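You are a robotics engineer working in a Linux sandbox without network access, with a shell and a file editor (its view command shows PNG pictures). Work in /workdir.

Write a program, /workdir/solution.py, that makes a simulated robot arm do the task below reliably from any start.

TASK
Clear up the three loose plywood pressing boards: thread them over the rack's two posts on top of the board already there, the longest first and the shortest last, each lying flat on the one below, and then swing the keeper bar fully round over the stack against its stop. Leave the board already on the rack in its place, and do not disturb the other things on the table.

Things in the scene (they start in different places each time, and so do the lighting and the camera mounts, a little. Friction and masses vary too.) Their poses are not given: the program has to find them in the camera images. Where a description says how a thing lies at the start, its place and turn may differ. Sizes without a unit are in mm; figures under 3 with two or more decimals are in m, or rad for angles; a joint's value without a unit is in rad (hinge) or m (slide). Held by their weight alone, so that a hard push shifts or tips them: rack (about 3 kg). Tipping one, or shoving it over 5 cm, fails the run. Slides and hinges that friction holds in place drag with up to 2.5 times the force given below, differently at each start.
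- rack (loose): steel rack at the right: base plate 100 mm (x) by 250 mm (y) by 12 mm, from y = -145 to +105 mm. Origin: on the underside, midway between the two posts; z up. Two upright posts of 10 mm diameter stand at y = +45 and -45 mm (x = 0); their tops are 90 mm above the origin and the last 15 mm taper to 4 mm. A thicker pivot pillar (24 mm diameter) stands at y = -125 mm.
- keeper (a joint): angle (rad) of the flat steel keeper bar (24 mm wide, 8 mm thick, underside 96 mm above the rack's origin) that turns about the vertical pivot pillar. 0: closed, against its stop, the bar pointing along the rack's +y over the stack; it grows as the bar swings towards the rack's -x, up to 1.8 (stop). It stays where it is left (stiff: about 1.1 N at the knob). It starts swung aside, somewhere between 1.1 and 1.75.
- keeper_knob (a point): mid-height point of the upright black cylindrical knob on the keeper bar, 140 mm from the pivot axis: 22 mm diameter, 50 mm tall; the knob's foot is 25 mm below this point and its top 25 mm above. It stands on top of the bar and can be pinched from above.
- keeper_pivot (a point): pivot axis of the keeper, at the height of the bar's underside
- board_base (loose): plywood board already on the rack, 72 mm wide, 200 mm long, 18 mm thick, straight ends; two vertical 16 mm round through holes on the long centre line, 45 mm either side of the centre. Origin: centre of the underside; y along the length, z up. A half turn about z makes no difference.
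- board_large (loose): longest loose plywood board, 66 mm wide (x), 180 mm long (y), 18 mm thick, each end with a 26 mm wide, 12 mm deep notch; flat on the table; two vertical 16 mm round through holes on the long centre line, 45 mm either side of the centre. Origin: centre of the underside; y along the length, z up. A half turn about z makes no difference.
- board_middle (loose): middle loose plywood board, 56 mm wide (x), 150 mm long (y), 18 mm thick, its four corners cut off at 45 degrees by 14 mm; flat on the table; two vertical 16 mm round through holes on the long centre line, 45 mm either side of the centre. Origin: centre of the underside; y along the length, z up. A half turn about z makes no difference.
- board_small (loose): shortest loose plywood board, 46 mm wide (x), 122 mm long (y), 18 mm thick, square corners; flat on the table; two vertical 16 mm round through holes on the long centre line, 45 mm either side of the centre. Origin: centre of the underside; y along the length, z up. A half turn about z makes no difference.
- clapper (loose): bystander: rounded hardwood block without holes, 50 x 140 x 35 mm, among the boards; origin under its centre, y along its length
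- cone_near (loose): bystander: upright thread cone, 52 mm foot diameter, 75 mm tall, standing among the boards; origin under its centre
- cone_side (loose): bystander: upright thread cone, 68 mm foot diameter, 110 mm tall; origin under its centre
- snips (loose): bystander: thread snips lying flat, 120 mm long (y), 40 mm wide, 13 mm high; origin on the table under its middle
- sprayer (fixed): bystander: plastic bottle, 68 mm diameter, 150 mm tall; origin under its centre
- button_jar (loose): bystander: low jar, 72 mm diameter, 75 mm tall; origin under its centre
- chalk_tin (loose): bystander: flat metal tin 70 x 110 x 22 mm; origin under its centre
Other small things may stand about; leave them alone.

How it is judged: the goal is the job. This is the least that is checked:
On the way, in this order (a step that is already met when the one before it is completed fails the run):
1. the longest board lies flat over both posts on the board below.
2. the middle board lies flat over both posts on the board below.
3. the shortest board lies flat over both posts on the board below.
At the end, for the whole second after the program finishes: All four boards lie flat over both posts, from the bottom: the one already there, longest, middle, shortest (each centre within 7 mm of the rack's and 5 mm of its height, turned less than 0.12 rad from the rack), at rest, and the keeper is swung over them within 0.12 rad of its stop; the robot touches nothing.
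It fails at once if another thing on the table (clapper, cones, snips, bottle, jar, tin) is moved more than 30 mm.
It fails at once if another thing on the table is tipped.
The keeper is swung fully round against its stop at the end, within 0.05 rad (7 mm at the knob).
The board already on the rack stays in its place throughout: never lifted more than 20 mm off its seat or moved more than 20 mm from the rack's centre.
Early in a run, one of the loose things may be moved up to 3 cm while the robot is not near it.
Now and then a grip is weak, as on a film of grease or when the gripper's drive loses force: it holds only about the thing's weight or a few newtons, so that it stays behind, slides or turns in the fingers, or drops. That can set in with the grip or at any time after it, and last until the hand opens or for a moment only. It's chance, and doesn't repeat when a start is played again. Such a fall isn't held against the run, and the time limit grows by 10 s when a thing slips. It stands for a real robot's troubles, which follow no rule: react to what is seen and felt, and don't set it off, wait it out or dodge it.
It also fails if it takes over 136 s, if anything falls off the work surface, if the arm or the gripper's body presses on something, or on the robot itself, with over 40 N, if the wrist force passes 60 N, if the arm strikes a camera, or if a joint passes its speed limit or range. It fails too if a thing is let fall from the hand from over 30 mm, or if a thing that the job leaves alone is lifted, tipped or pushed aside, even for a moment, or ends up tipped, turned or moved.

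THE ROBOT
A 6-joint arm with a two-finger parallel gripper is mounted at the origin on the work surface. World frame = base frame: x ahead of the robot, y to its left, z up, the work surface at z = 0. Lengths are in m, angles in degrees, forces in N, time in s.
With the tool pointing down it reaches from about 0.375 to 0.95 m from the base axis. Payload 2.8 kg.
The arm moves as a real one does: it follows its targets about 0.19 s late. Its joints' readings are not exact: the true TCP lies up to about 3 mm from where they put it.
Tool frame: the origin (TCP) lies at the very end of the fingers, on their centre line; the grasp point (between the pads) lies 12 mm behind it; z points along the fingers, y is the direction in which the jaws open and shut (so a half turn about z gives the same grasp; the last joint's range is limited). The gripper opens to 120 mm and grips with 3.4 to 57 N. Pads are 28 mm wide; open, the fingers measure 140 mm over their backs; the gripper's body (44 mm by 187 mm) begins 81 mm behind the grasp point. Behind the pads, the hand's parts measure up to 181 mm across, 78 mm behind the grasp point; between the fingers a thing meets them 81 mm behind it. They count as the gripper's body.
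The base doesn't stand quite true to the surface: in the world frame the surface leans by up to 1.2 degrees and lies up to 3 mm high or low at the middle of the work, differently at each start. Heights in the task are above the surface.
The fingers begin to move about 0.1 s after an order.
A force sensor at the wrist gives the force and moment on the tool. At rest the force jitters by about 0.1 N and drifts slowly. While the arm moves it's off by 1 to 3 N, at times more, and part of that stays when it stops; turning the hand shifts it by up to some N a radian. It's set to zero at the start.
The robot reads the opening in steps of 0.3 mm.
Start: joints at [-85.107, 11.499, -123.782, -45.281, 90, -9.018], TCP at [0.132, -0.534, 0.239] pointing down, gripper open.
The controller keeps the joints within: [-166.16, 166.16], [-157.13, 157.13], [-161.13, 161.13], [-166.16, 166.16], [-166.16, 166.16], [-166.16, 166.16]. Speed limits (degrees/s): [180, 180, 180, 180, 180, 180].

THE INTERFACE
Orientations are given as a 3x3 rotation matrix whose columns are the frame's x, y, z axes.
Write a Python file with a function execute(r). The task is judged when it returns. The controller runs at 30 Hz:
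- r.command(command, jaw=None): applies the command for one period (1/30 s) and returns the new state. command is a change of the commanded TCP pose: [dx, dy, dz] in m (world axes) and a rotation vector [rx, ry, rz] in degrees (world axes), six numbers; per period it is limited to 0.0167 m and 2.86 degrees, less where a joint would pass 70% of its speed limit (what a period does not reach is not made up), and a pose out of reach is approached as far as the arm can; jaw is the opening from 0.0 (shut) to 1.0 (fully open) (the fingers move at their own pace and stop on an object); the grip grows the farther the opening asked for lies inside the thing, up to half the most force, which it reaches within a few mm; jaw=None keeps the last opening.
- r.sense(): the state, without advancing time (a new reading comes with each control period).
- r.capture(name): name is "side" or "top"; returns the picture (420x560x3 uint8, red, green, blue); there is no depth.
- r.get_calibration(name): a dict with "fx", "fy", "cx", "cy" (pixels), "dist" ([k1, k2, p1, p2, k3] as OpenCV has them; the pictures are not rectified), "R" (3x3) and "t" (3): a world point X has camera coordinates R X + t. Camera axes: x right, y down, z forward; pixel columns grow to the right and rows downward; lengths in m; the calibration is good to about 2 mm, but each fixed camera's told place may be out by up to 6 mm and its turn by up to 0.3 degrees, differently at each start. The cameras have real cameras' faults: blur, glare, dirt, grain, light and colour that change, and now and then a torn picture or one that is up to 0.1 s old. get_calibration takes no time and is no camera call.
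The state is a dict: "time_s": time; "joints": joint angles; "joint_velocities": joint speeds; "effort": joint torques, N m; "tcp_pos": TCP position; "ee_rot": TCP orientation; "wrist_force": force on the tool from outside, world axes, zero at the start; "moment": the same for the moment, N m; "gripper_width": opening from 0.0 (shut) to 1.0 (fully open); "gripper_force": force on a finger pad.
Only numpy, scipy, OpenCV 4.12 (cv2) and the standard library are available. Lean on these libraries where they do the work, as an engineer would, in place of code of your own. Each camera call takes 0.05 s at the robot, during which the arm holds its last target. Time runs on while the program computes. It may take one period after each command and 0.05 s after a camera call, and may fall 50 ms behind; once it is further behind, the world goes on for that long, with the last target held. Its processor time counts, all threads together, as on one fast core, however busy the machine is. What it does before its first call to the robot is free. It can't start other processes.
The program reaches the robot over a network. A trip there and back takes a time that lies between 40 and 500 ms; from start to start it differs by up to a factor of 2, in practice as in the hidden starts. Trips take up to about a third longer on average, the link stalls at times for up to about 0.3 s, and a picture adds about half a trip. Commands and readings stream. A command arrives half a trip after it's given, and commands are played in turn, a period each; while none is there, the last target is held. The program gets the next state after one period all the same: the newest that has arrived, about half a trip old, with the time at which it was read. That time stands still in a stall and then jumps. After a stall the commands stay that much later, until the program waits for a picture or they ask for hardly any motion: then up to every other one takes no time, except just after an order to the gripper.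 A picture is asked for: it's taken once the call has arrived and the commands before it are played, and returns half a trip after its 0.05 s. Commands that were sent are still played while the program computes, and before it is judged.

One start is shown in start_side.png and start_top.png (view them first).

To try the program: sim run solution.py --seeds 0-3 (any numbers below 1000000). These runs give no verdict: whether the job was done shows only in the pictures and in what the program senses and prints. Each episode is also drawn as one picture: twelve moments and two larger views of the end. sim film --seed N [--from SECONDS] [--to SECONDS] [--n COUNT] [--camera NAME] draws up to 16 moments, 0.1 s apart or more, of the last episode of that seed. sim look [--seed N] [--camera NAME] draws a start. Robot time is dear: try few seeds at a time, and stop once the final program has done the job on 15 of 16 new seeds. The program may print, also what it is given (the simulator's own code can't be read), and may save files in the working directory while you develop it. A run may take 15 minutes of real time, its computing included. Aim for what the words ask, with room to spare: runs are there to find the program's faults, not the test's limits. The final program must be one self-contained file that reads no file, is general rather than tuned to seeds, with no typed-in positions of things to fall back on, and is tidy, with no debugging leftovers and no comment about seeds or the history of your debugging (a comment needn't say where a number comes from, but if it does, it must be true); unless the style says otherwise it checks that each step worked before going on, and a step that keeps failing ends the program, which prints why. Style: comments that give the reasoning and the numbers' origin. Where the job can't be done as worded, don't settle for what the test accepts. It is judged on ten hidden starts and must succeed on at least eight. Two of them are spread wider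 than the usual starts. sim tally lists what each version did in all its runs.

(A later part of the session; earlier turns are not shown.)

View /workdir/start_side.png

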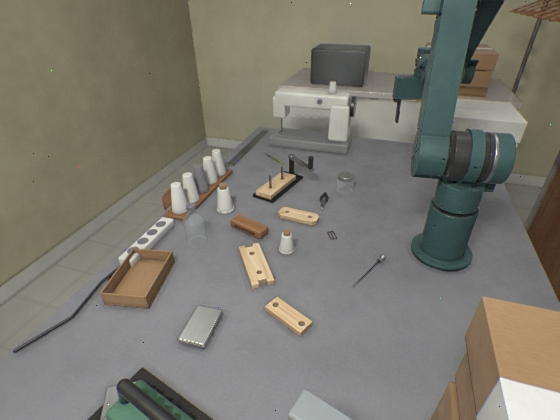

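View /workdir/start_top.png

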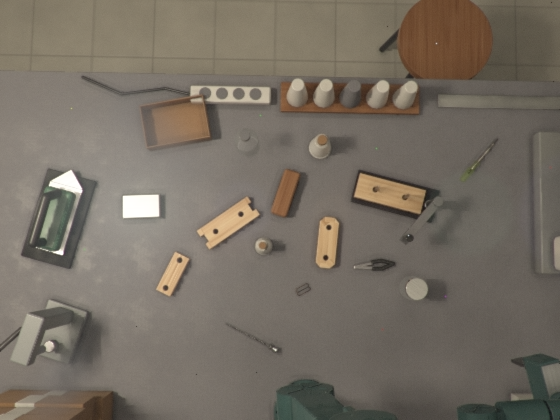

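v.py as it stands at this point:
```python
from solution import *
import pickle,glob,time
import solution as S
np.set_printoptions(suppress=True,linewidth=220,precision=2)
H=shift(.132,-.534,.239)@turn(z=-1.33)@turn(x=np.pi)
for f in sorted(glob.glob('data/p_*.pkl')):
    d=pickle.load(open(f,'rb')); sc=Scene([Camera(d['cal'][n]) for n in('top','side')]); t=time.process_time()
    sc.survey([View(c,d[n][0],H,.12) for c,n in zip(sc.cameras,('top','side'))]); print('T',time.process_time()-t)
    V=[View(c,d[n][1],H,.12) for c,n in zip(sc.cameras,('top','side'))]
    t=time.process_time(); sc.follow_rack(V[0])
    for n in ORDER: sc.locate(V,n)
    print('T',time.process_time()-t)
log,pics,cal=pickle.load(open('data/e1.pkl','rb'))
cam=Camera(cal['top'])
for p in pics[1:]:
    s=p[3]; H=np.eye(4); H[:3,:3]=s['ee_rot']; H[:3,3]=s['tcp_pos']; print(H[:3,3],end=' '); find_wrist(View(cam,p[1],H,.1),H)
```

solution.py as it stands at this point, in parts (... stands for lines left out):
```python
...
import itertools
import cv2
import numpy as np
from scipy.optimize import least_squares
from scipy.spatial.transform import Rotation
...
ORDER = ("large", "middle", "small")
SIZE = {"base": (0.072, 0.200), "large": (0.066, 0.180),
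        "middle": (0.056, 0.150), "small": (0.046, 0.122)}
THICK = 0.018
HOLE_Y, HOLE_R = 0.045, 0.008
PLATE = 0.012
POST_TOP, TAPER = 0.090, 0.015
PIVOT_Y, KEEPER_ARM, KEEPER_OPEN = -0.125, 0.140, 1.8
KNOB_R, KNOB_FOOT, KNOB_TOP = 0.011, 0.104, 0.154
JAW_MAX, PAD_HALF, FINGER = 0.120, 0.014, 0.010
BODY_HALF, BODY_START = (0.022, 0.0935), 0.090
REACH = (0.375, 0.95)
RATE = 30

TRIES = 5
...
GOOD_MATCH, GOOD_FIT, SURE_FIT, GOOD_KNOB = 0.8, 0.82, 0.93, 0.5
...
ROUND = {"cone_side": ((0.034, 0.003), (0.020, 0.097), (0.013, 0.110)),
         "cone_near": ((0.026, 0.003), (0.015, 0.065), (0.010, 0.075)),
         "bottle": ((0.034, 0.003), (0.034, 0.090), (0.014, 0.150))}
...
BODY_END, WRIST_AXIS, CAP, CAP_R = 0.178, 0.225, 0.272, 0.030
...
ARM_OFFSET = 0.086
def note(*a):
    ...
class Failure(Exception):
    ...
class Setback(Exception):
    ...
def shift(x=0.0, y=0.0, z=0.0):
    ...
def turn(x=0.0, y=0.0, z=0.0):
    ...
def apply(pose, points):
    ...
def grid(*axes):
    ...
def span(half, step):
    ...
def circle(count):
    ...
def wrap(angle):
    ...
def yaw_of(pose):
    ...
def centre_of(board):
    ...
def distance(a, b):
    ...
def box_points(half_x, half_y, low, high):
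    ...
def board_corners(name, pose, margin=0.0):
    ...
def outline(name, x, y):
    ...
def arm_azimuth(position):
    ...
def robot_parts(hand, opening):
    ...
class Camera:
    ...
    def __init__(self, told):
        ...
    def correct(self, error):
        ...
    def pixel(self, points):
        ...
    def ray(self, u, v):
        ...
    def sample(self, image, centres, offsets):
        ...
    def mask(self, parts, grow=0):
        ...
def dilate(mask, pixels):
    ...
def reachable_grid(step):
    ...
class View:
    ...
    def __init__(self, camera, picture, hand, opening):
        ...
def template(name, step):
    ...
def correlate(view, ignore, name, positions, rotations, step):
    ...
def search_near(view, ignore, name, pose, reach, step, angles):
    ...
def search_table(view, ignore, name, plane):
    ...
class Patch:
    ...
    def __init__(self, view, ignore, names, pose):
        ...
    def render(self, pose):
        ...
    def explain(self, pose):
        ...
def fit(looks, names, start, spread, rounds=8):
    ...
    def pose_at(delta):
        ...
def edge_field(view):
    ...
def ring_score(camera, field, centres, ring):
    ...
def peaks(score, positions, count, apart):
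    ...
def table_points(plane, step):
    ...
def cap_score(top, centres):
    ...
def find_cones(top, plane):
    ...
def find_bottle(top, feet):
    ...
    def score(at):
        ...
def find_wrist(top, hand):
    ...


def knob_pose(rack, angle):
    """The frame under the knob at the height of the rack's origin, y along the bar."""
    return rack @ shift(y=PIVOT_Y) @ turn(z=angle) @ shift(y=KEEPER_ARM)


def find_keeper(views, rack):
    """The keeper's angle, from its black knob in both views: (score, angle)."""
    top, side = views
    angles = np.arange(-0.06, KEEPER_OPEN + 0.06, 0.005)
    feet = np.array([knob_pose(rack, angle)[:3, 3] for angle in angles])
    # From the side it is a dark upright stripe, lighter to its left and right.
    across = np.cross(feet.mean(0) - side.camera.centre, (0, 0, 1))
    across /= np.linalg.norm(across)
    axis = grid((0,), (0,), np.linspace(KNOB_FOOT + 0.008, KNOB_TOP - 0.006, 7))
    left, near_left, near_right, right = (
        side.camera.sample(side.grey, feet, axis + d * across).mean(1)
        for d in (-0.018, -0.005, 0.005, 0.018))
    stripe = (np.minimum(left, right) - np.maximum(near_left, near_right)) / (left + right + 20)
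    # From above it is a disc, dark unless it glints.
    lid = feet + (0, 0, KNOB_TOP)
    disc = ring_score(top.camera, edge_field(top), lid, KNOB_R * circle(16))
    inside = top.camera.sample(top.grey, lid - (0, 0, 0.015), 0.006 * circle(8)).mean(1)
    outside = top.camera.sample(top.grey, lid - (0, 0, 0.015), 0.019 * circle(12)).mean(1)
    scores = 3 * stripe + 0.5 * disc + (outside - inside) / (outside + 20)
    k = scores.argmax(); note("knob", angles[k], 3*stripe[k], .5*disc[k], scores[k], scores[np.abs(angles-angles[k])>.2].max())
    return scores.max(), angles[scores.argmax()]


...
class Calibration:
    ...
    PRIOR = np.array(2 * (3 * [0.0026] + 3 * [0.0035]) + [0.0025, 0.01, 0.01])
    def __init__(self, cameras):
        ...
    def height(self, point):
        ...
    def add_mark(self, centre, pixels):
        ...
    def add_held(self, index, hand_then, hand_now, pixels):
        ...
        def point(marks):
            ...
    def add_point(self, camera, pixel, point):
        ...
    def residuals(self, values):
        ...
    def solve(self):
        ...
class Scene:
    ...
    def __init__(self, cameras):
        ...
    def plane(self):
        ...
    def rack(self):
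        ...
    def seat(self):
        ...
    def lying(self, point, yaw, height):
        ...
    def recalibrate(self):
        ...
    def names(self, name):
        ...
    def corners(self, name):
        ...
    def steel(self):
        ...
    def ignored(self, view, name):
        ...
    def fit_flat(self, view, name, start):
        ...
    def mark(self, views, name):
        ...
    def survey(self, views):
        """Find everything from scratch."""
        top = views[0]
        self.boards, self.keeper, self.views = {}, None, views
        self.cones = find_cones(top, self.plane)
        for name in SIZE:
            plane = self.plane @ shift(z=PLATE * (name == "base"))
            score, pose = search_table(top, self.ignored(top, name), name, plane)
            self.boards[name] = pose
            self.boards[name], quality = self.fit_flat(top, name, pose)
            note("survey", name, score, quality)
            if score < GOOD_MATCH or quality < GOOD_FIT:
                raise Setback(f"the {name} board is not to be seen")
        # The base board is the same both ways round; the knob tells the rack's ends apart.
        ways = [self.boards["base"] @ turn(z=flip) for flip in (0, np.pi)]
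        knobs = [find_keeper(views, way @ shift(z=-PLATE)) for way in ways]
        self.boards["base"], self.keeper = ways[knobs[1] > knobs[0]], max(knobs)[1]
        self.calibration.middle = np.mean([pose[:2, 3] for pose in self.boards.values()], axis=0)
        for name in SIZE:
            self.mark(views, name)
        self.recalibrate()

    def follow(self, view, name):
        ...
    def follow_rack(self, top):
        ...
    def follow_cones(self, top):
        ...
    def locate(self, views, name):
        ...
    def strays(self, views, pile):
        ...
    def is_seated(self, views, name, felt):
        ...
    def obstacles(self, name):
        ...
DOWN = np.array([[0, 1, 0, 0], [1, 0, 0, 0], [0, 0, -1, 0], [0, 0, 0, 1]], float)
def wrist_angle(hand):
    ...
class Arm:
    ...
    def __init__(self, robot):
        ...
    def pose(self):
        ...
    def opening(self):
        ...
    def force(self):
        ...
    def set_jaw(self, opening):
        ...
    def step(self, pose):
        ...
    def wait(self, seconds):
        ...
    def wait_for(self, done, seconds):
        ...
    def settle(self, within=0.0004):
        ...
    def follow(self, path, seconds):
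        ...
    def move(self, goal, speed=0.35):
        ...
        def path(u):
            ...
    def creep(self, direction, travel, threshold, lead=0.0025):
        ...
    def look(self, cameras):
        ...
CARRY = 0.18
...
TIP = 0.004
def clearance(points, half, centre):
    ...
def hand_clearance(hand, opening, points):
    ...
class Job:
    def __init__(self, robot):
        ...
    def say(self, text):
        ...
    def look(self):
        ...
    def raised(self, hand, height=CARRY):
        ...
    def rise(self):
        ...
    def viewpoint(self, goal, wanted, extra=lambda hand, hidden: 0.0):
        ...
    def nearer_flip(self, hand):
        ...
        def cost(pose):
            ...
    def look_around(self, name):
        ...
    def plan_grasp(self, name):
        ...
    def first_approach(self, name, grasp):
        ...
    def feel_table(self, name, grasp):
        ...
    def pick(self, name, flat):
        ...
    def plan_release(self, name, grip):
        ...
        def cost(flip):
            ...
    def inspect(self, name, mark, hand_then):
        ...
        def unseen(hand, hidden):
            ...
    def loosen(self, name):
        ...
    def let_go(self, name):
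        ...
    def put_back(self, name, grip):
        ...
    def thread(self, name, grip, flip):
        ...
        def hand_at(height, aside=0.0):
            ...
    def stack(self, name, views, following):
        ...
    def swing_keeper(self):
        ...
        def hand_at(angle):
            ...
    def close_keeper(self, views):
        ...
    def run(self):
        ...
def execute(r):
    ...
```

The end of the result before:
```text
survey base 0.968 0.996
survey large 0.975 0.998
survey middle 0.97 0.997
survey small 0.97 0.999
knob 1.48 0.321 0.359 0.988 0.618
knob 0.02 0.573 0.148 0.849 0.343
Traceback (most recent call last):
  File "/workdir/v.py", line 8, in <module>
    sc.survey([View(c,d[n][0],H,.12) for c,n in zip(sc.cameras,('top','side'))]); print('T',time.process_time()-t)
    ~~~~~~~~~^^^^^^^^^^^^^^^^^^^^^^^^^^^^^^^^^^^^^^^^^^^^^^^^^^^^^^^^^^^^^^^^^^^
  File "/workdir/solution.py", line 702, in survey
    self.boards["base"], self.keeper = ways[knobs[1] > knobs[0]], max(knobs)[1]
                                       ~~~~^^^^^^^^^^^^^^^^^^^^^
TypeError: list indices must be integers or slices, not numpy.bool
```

```bash
cd /workdir; python3 - <<'E'
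s=open('solution.py').read()
a=s.index("        # The base board is the same both ways round"); b=s.index("        self.calibration.middle =")
s=s[:a]+'''        # The base board is the same both ways round, but the dark plate under it
        # reaches 45 mm further at the pillar's end.
        plate = grid((-0.04, -0.03, 0.03, 0.04), (-0.135, -0.125, -0.115), (0,))
        self.boards["base"] = min(
            (self.boards["base"] @ turn(z=flip) for flip in (0, np.pi)),
            key=lambda pose: sum(view.camera.sample(view.grey, apply(pose, plate), [(0, 0, 0)]).mean()
                                 for view in views))
'''+s[b:]
s=s.replace('''            self.mark(views, name)
        self.recalibrate()
''','''            self.mark(views, name)
        self.recalibrate()
        self.keeper = find_keeper(views, self.rack, KEEPER_START)[1]
''')
s=s.replace("def find_keeper(views, rack):","def find_keeper(views, rack, least=-0.06):").replace("np.arange(-0.06, KEEPER_OPEN","np.arange(least, KEEPER_OPEN")
s=s.replace("KNOB_R, KNOB_FOOT, KNOB_TOP =","KEEPER_START = 1.0  # it starts at 1.1 or more\nKNOB_R, KNOB_FOOT, KNOB_TOP =")
open('solution.py','w').write(s)
E
sed -i "s/    for n in ORDER: sc.locate(V,n)/    for n in ORDER: sc.locate(V,n)\n    find_keeper(V,sc.rack); print(yaw_of(sc.rack))/" v.py; OMP_NUM_THREADS=1 python3 v.py
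```

```text
survey base 0.968 0.996
survey large 0.975 0.998
survey middle 0.97 0.997
survey small 0.97 0.999
mark base 0.996 [0. 0.]
mark base 0.995 [  2.65 -10.98]
mark large 0.998 [-0.01  0.  ]
mark large 0.983 [ 1.6  -9.54]
mark middle 0.997 [ 0.   -0.01]
mark middle 0.989 [ 1.9  -8.96]
mark small 0.999 [0.01 0.  ]
mark small 0.997 [  2.5  -11.06]
cal [ 1.43  0.12 -0.67  0.17 -1.64 -0.47 -1.16  0.01  0.56 -0.18  1.64 -1.08  0.79  0.7   3.42] res [-0.1 -0.1  0.1 -0.1 -0.   0.3 -0.3 -0.2  0.   0.  -0.  -0.   0.2 -0.3  0.2  0.4]
knob 1.475 0.341 0.358 0.999 0.651
T 1.942129496
rack 0.995 [-0.01 -0.04] 0.017
locate large 0.998 0.979 [ 0.26  1.46 -1.64 -0.44]
locate middle 0.997 0.988 [ 0.57  1.44 -2.65 -1.77]
locate small 0.999 0.997 [ 1.05  0.57  0.07 -0.41]
knob 1.475 0.343 0.356 0.995 0.715
0.2709061494480312
T 0.5956641730000003
survey base 0.942 0.987
survey large 0.952 0.992
survey middle 0.96 0.993
survey small 0.952 0.993
mark base 0.987 [-0.03  0.02]
mark base 0.993 [-1.72 13.12]
mark large 0.992 [-0.02 -0.03]
mark large 0.972 [0.83 2.08]
mark middle 0.993 [-0.01 -0.01]
mark middle 0.945 [-0.42  6.89]
mark small 0.993 [-0.02  0.01]
mark small 0.988 [0.62 2.43]
cal [-0.26  0.04 -0.75  0.24  0.29 -0.36  1.57 -0.16  0.92 -0.25 -0.3   1.11 -0.38 14.9  -6.45] res [-0.3 -0.2  0.3 -0.4 -0.1  0.2 -0.1 -0.2 -0.   0.   0.  -0.1  0.5  0.1 -0.2  0.6]
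knob 1.31 0.68 0.381 1.434 0.075
T 1.797007528
rack 0.985 [-0.19 -0.06] 0.022
locate large 0.991 0.974 [ 0.79  0.93 -0.8  -0.66]
locate middle 0.992 0.939 [-0.52  0.48 -0.16  0.84]
locate small 0.992 0.989 [ 1.24  0.97  0.06 -0.2 ]
knob 1.31 0.679 0.397 1.445 0.685
-0.24523898149057285
T 0.5667056100000005
survey base 0.954 0.997
survey large 0.947 0.979
survey middle 0.951 0.995
survey small 0.964 0.997
mark base 0.997 [0.01 0.  ]
mark base 0.996 [-10.22  10.1 ]
mark large 0.98 [ 0.   -0.02]
mark large 0.996 [-8.   2.8]
mark middle 0.995 [-0.02 -0.01]
mark middle 0.982 [-7.93 -4.36]
mark small 0.998 [ 0.04 -0.04]
mark small 0.987 [-6.03 -6.66]
cal [ 1.46 -1.39 -1.35 -1.54 -1.37 -1.48  1.04  1.39  0.38  1.55  1.36  2.   -0.25 14.72  6.67] res [-0.1  0.  -0.  -0.2 -0.1 -0.3  0.4  0.   0.1  0.3 -0.3 -0.1  0.2  0.1 -0.1  0.2]
knob 1.46 0.775 0.354 1.454 0.091
T 1.7897817089999997
rack 0.997 [-0.07 -0.1 ] 0.21
locate large 0.979 0.98 [-0.   -0.01  0.77  0.76]
locate middle 0.996 0.976 [ 1.61  1.26 -1.63 -1.98]
locate small 0.998 0.986 [ 1.92  1.28 -1.29 -1.92]
knob 1.455 0.774 0.357 1.462 0.795
-0.2927191541879528
T 0.5451781129999995
survey base 0.948 0.995
survey large 0.957 0.995
survey middle 0.959 0.997
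survey small 0.95 0.997
mark base 0.995 [ 0.   -0.01]
mark base 0.992 [1.06 3.73]
mark large 0.995 [ 0.02 -0.02]
mark large 0.989 [1.06 4.4 ]
mark middle 0.997 [-0.01 -0.  ]
mark middle 0.981 [0.41 5.93]
mark small 0.997 [-0.01 -0.01]
mark small 0.963 [2.23 1.32]
cal [ -0.68   0.15   0.33   0.31   0.77   0.28   0.52  -0.77  -0.06  -0.32  -0.77   0.26  -0.28   1.73 -13.67] res [-0.  -0.1  0.1 -0.   0.1 -0.1  0.1  0.2 -0.5  0.2 -0.1 -0.7  0.3 -0.1  0.   0.5]
knob 1.59 0.508 0.331 1.216 0.424
T 1.2541337769999998
rack 0.995 [-0.06 -0.01] -0.027
locate large 0.996 0.992 [ 1.28 -0.2  -0.3  -1.78]
locate middle 0.996 0.982 [-0.36 -0.86 -1.21 -1.71]
locate small 0.996 0.974 [ 1.37  1.55 -4.3  -4.12]
knob 1.58 0.494 0.361 1.239 0.675
0.04907120179839938
T 0.5122205969999989
[ 0.45 -0.25  0.22] wrist [3.  2.5 0. ] 7.756 6.309
[ 0.45 -0.05  0.2 ] wrist [4. 2. 0.] 9.025 5.305
[ 0.45 -0.05  0.03] wrist [4.  1.5 0. ] 8.262 5.463
[0.56 0.04 0.2 ] wrist [3. 0. 0.] 8.088 6.101
[0.56 0.04 0.05] wrist [4.5 0.  0. ] 8.276 5.688
[0.56 0.04 0.01] wrist [4. 0. 0.] 7.779 5.497
[0.56 0.04 0.18] wrist [ 2.5 -0.5  0. ] 8.191 5.592
[ 0.45 -0.05  0.13] wrist [4.5 4.  0. ] 10.707 5.991
[ 0.45 -0.05  0.13] wrist [4.  3.5 0. ] 8.868 5.258
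[ 0.61 -0.17  0.12] wrist [4.  1.5 0. ] 7.508 5.884
```

```bash
cd /workdir; cat > rec.txt <<'E'


_execute = execute
def execute(r):
    import pickle, time, zlib, traceback
    np.set_printoptions(suppress=True, linewidth=250)
    class Rec:
        def __init__(s): s.log=[]; s.pics=[]; s.cal={}; s.jaw=None
        def command(s,c,jaw=None):
            st=r.command(c,FAULT(s,jaw)); s.log.append((c,jaw,st)); return st
        def sense(s): return r.sense()
        def capture(s,n):
            i=r.capture(n); s.pics.append((n,i,r.sense())); return i
        def get_calibration(s,n): s.cal[n]=r.get_calibration(n); return s.cal[n]
    R=Rec(); t=time.process_time()
    try: _execute(R)
    except Exception: print(traceback.format_exc())
    tag='%06x'%(zlib.crc32(R.cal['top']['t'].tobytes())&0xffffff); print('REC',tag)
    pickle.dump((R.log,R.pics,R.cal),open('data/r_%s.pkl'%tag,'wb'))
def FAULT(s,jaw): return jaw
E
cat > go.sh <<'E'
cat solution.py rec.txt $2 > dev.py; sim run dev.py --seeds $1 | tee last.txt
E
time sh go.sh 0-1
```

```text
seed 0: ran (6.74 s, 0.41 s of it while the program computed)
  peaks (forces smoothed over 0.04 s; joint_speed as a share of its limit): {'wrist_N': 1.72, 'joint_speed': 0.22}
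  printed:
    survey base 0.954 0.997
    survey large 0.947 0.98
    survey middle 0.951 0.995
    survey small 0.964 0.997
    mark base 0.997 [0.008 0.01 ]
    mark base 0.996 [-10.313  10.137]
    mark large 0.98 [ 0.004 -0.018]
    mark large 0.995 [-8.032  2.806]
    mark middle 0.995 [-0.024 -0.011]
    mark middle 0.978 [-7.973 -4.289]
    mark small 0.998 [ 0.034 -0.034]
    mark small 0.985 [-6.027 -6.634]
    cal [ 1.446 -1.389 -1.297 -1.542 -1.364 -1.48   1.043  1.406  0.332  1.545  1.356  2.007 -0.254 14.629  6.867] res [-0.1  0.1 -0.  -0.2 -0.1 -0.3  0.4  0.   0.1  0.3 -0.3 -0.1  0.2  0.1 -0.1  0.2]
    knob 1.46 0.771 0.358 1.459 0.044
    resync [-0.551  4.456 -4.53 ]
    rack 0.996 [-0.009  0.054] 0.221
    locate large 0.98 0.981 [ 0.018 -0.168  0.993  0.807]
    mark large 0.981 [-0.006  0.014]
    mark large 0.993 [ 0.612 -0.212]
    Traceback (most recent call last):
      File "/workdir/dev.py", line 1352, in execute
        try: _execute(R)
             ~~~~~~~~^^^
      File "/workdir/dev.py", line 1333, in execute
        job.run()
        ~~~~~~~^^
      File "/workdir/dev.py", line 1326, in run
        views = self.stack(name, views, following)
      File "/workdir/dev.py", line 1252, in stack
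        mark, hand = self.pick(name, flat)
                     ~~~~~~~~~^^^^^^^^^^^^
      File "/workdir/dev.py", line 1108, in pick
        grasp, opening = self.plan_grasp(name)
                         ~~~~~~~~~~~~~~~^^^^^^
      File "/workdir/dev.py", line 1052, in plan_grasp
        board, points = self.scene.boards[name], self.scene.obstacles(name)
                                                 ~~~~~~~~~~~~~~~~~~~~^^^^^^
      File "/workdir/dev.py", line 801, in obstacles
        round_things += [(ROUND["bottle"], foot) for foot in find_bottle(top, feet)]
                                                             ~~~~~~~~~~~^^^^^^^^^^^
      File "/workdir/dev.py", line 485, in find_bottle
        return [at for value, at in peaks(score, feet, 2, 0.05) if value > 0.85]
                                    ~~~~~^^^^^^^^^^^^^^^^^^^^^^
      File "/workdir/dev.py", line 432, in peaks
        coarse = np.concatenate([score(part) for part in np.array_split(positions, 4)])
                                 ~~~~~^^^^^^
      File "/workdir/dev.py", line 476, in score
        edges = sum(weight * ring_score(camera, field, at + (0, 0, z), radius * circle(32))
      File "/workdir/dev.py", line 476, in <genexpr>
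        edges = sum(weight * ring_score(camera, field, at + (0, 0, z), radius * circle(32))
                             ~~~~~~~~~~^^^^^^^^^^^^^^^^^^^^^^^^^^^^^^^^^^^^^^^^^^^^^^^^^^^^
      File "/workdir/dev.py", line 424, in ring_score
        normal = camera.pixel(centres[0] + ring) - camera.pixel(centres[0])
                              ~~~~~~~^^^
    IndexError: index 0 is out of bounds for axis 0 with size 0
    
    REC 655166
seed 1: ran (5.72 s, 0.51 s of it while the program computed)
  peaks (forces smoothed over 0.04 s; joint_speed as a share of its limit): {'wrist_N': 1.78, 'joint_speed': 0.2}
  printed:
    survey base 0.968 0.996
    survey large 0.975 0.998
    survey middle 0.97 0.997
    survey small 0.97 0.999
    mark base 0.995 [0.    0.005]
    mark base 0.995 [  2.708 -11.028]
    mark large 0.998 [-0.006  0.001]
    mark large 0.981 [ 1.569 -9.604]
    mark middle 0.997 [ 0.002 -0.007]
    mark middle 0.988 [ 1.87  -8.999]
    mark small 0.999 [0.007 0.002]
    mark small 0.997 [  2.561 -11.015]
    cal [ 1.468  0.119 -0.701  0.178 -1.677 -0.517 -1.156  0.004  0.588 -0.183  1.678 -1.021  0.787  0.58   3.181] res [-0.1 -0.1  0.1 -0.1  0.   0.4 -0.3 -0.2  0.   0.  -0.  -0.   0.2 -0.3  0.2  0.4]
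    knob 1.475 0.352 0.347 0.991 0.666
    resync [-0.296  1.236 -1.327]
    rack 0.994 [0.018 0.26 ] 0.003
    locate large 0.997 0.98 [-0.045  1.381 -2.014 -0.588]
    mark large 0.997 [ 0.019 -0.016]
    mark large 0.982 [-0.616  0.337]
    Traceback (most recent call last):
      File "/workdir/dev.py", line 1352, in execute
        try: _execute(R)
             ~~~~~~~~^^^
      File "/workdir/dev.py", line 1333, in execute
        job.run()
        ~~~~~~~^^
      File "/workdir/dev.py", line 1326, in run
        views = self.stack(name, views, following)
      File "/workdir/dev.py", line 1252, in stack
        mark, hand = self.pick(name, flat)
                     ~~~~~~~~~^^^^^^^^^^^^
      File "/workdir/dev.py", line 1108, in pick
        grasp, opening = self.plan_grasp(name)
                         ~~~~~~~~~~~~~~~^^^^^^
      File "/workdir/dev.py", line 1052, in plan_grasp
        board, points = self.scene.boards[name], self.scene.obstacles(name)
                                                 ~~~~~~~~~~~~~~~~~~~~^^^^^^
      File "/workdir/dev.py", line 801, in obstacles
        round_things += [(ROUND["bottle"], foot) for foot in find_bottle(top, feet)]
                                                             ~~~~~~~~~~~^^^^^^^^^^^
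      File "/workdir/dev.py", line 485, in find_bottle
        return [at for value, at in peaks(score, feet, 2, 0.05) if value > 0.85]
                                    ~~~~~^^^^^^^^^^^^^^^^^^^^^^
      File "/workdir/dev.py", line 432, in peaks
        coarse = np.concatenate([score(part) for part in np.array_split(positions, 4)])
                                 ~~~~~^^^^^^
      File "/workdir/dev.py", line 476, in score
        edges = sum(weight * ring_score(camera, field, at + (0, 0, z), radius * circle(32))
      File "/workdir/dev.py", line 476, in <genexpr>
        edges = sum(weight * ring_score(camera, field, at + (0, 0, z), radius * circle(32))
                             ~~~~~~~~~~^^^^^^^^^^^^^^^^^^^^^^^^^^^^^^^^^^^^^^^^^^^^^^^^^^^^
      File "/workdir/dev.py", line 424, in ring_score
        normal = camera.pixel(centres[0] + ring) - camera.pixel(centres[0])
                              ~~~~~~~^^^
    IndexError: index 0 is out of bounds for axis 0 with size 0
    
    REC ad3d15
seed 0 drawn, picture: /workdir/pics/film_7_0.png
seed 1 drawn, picture: /workdir/pics/film_7_1.png
2 run

real	0m33.639s
user	0m0.078s
sys	0m0.034s
```

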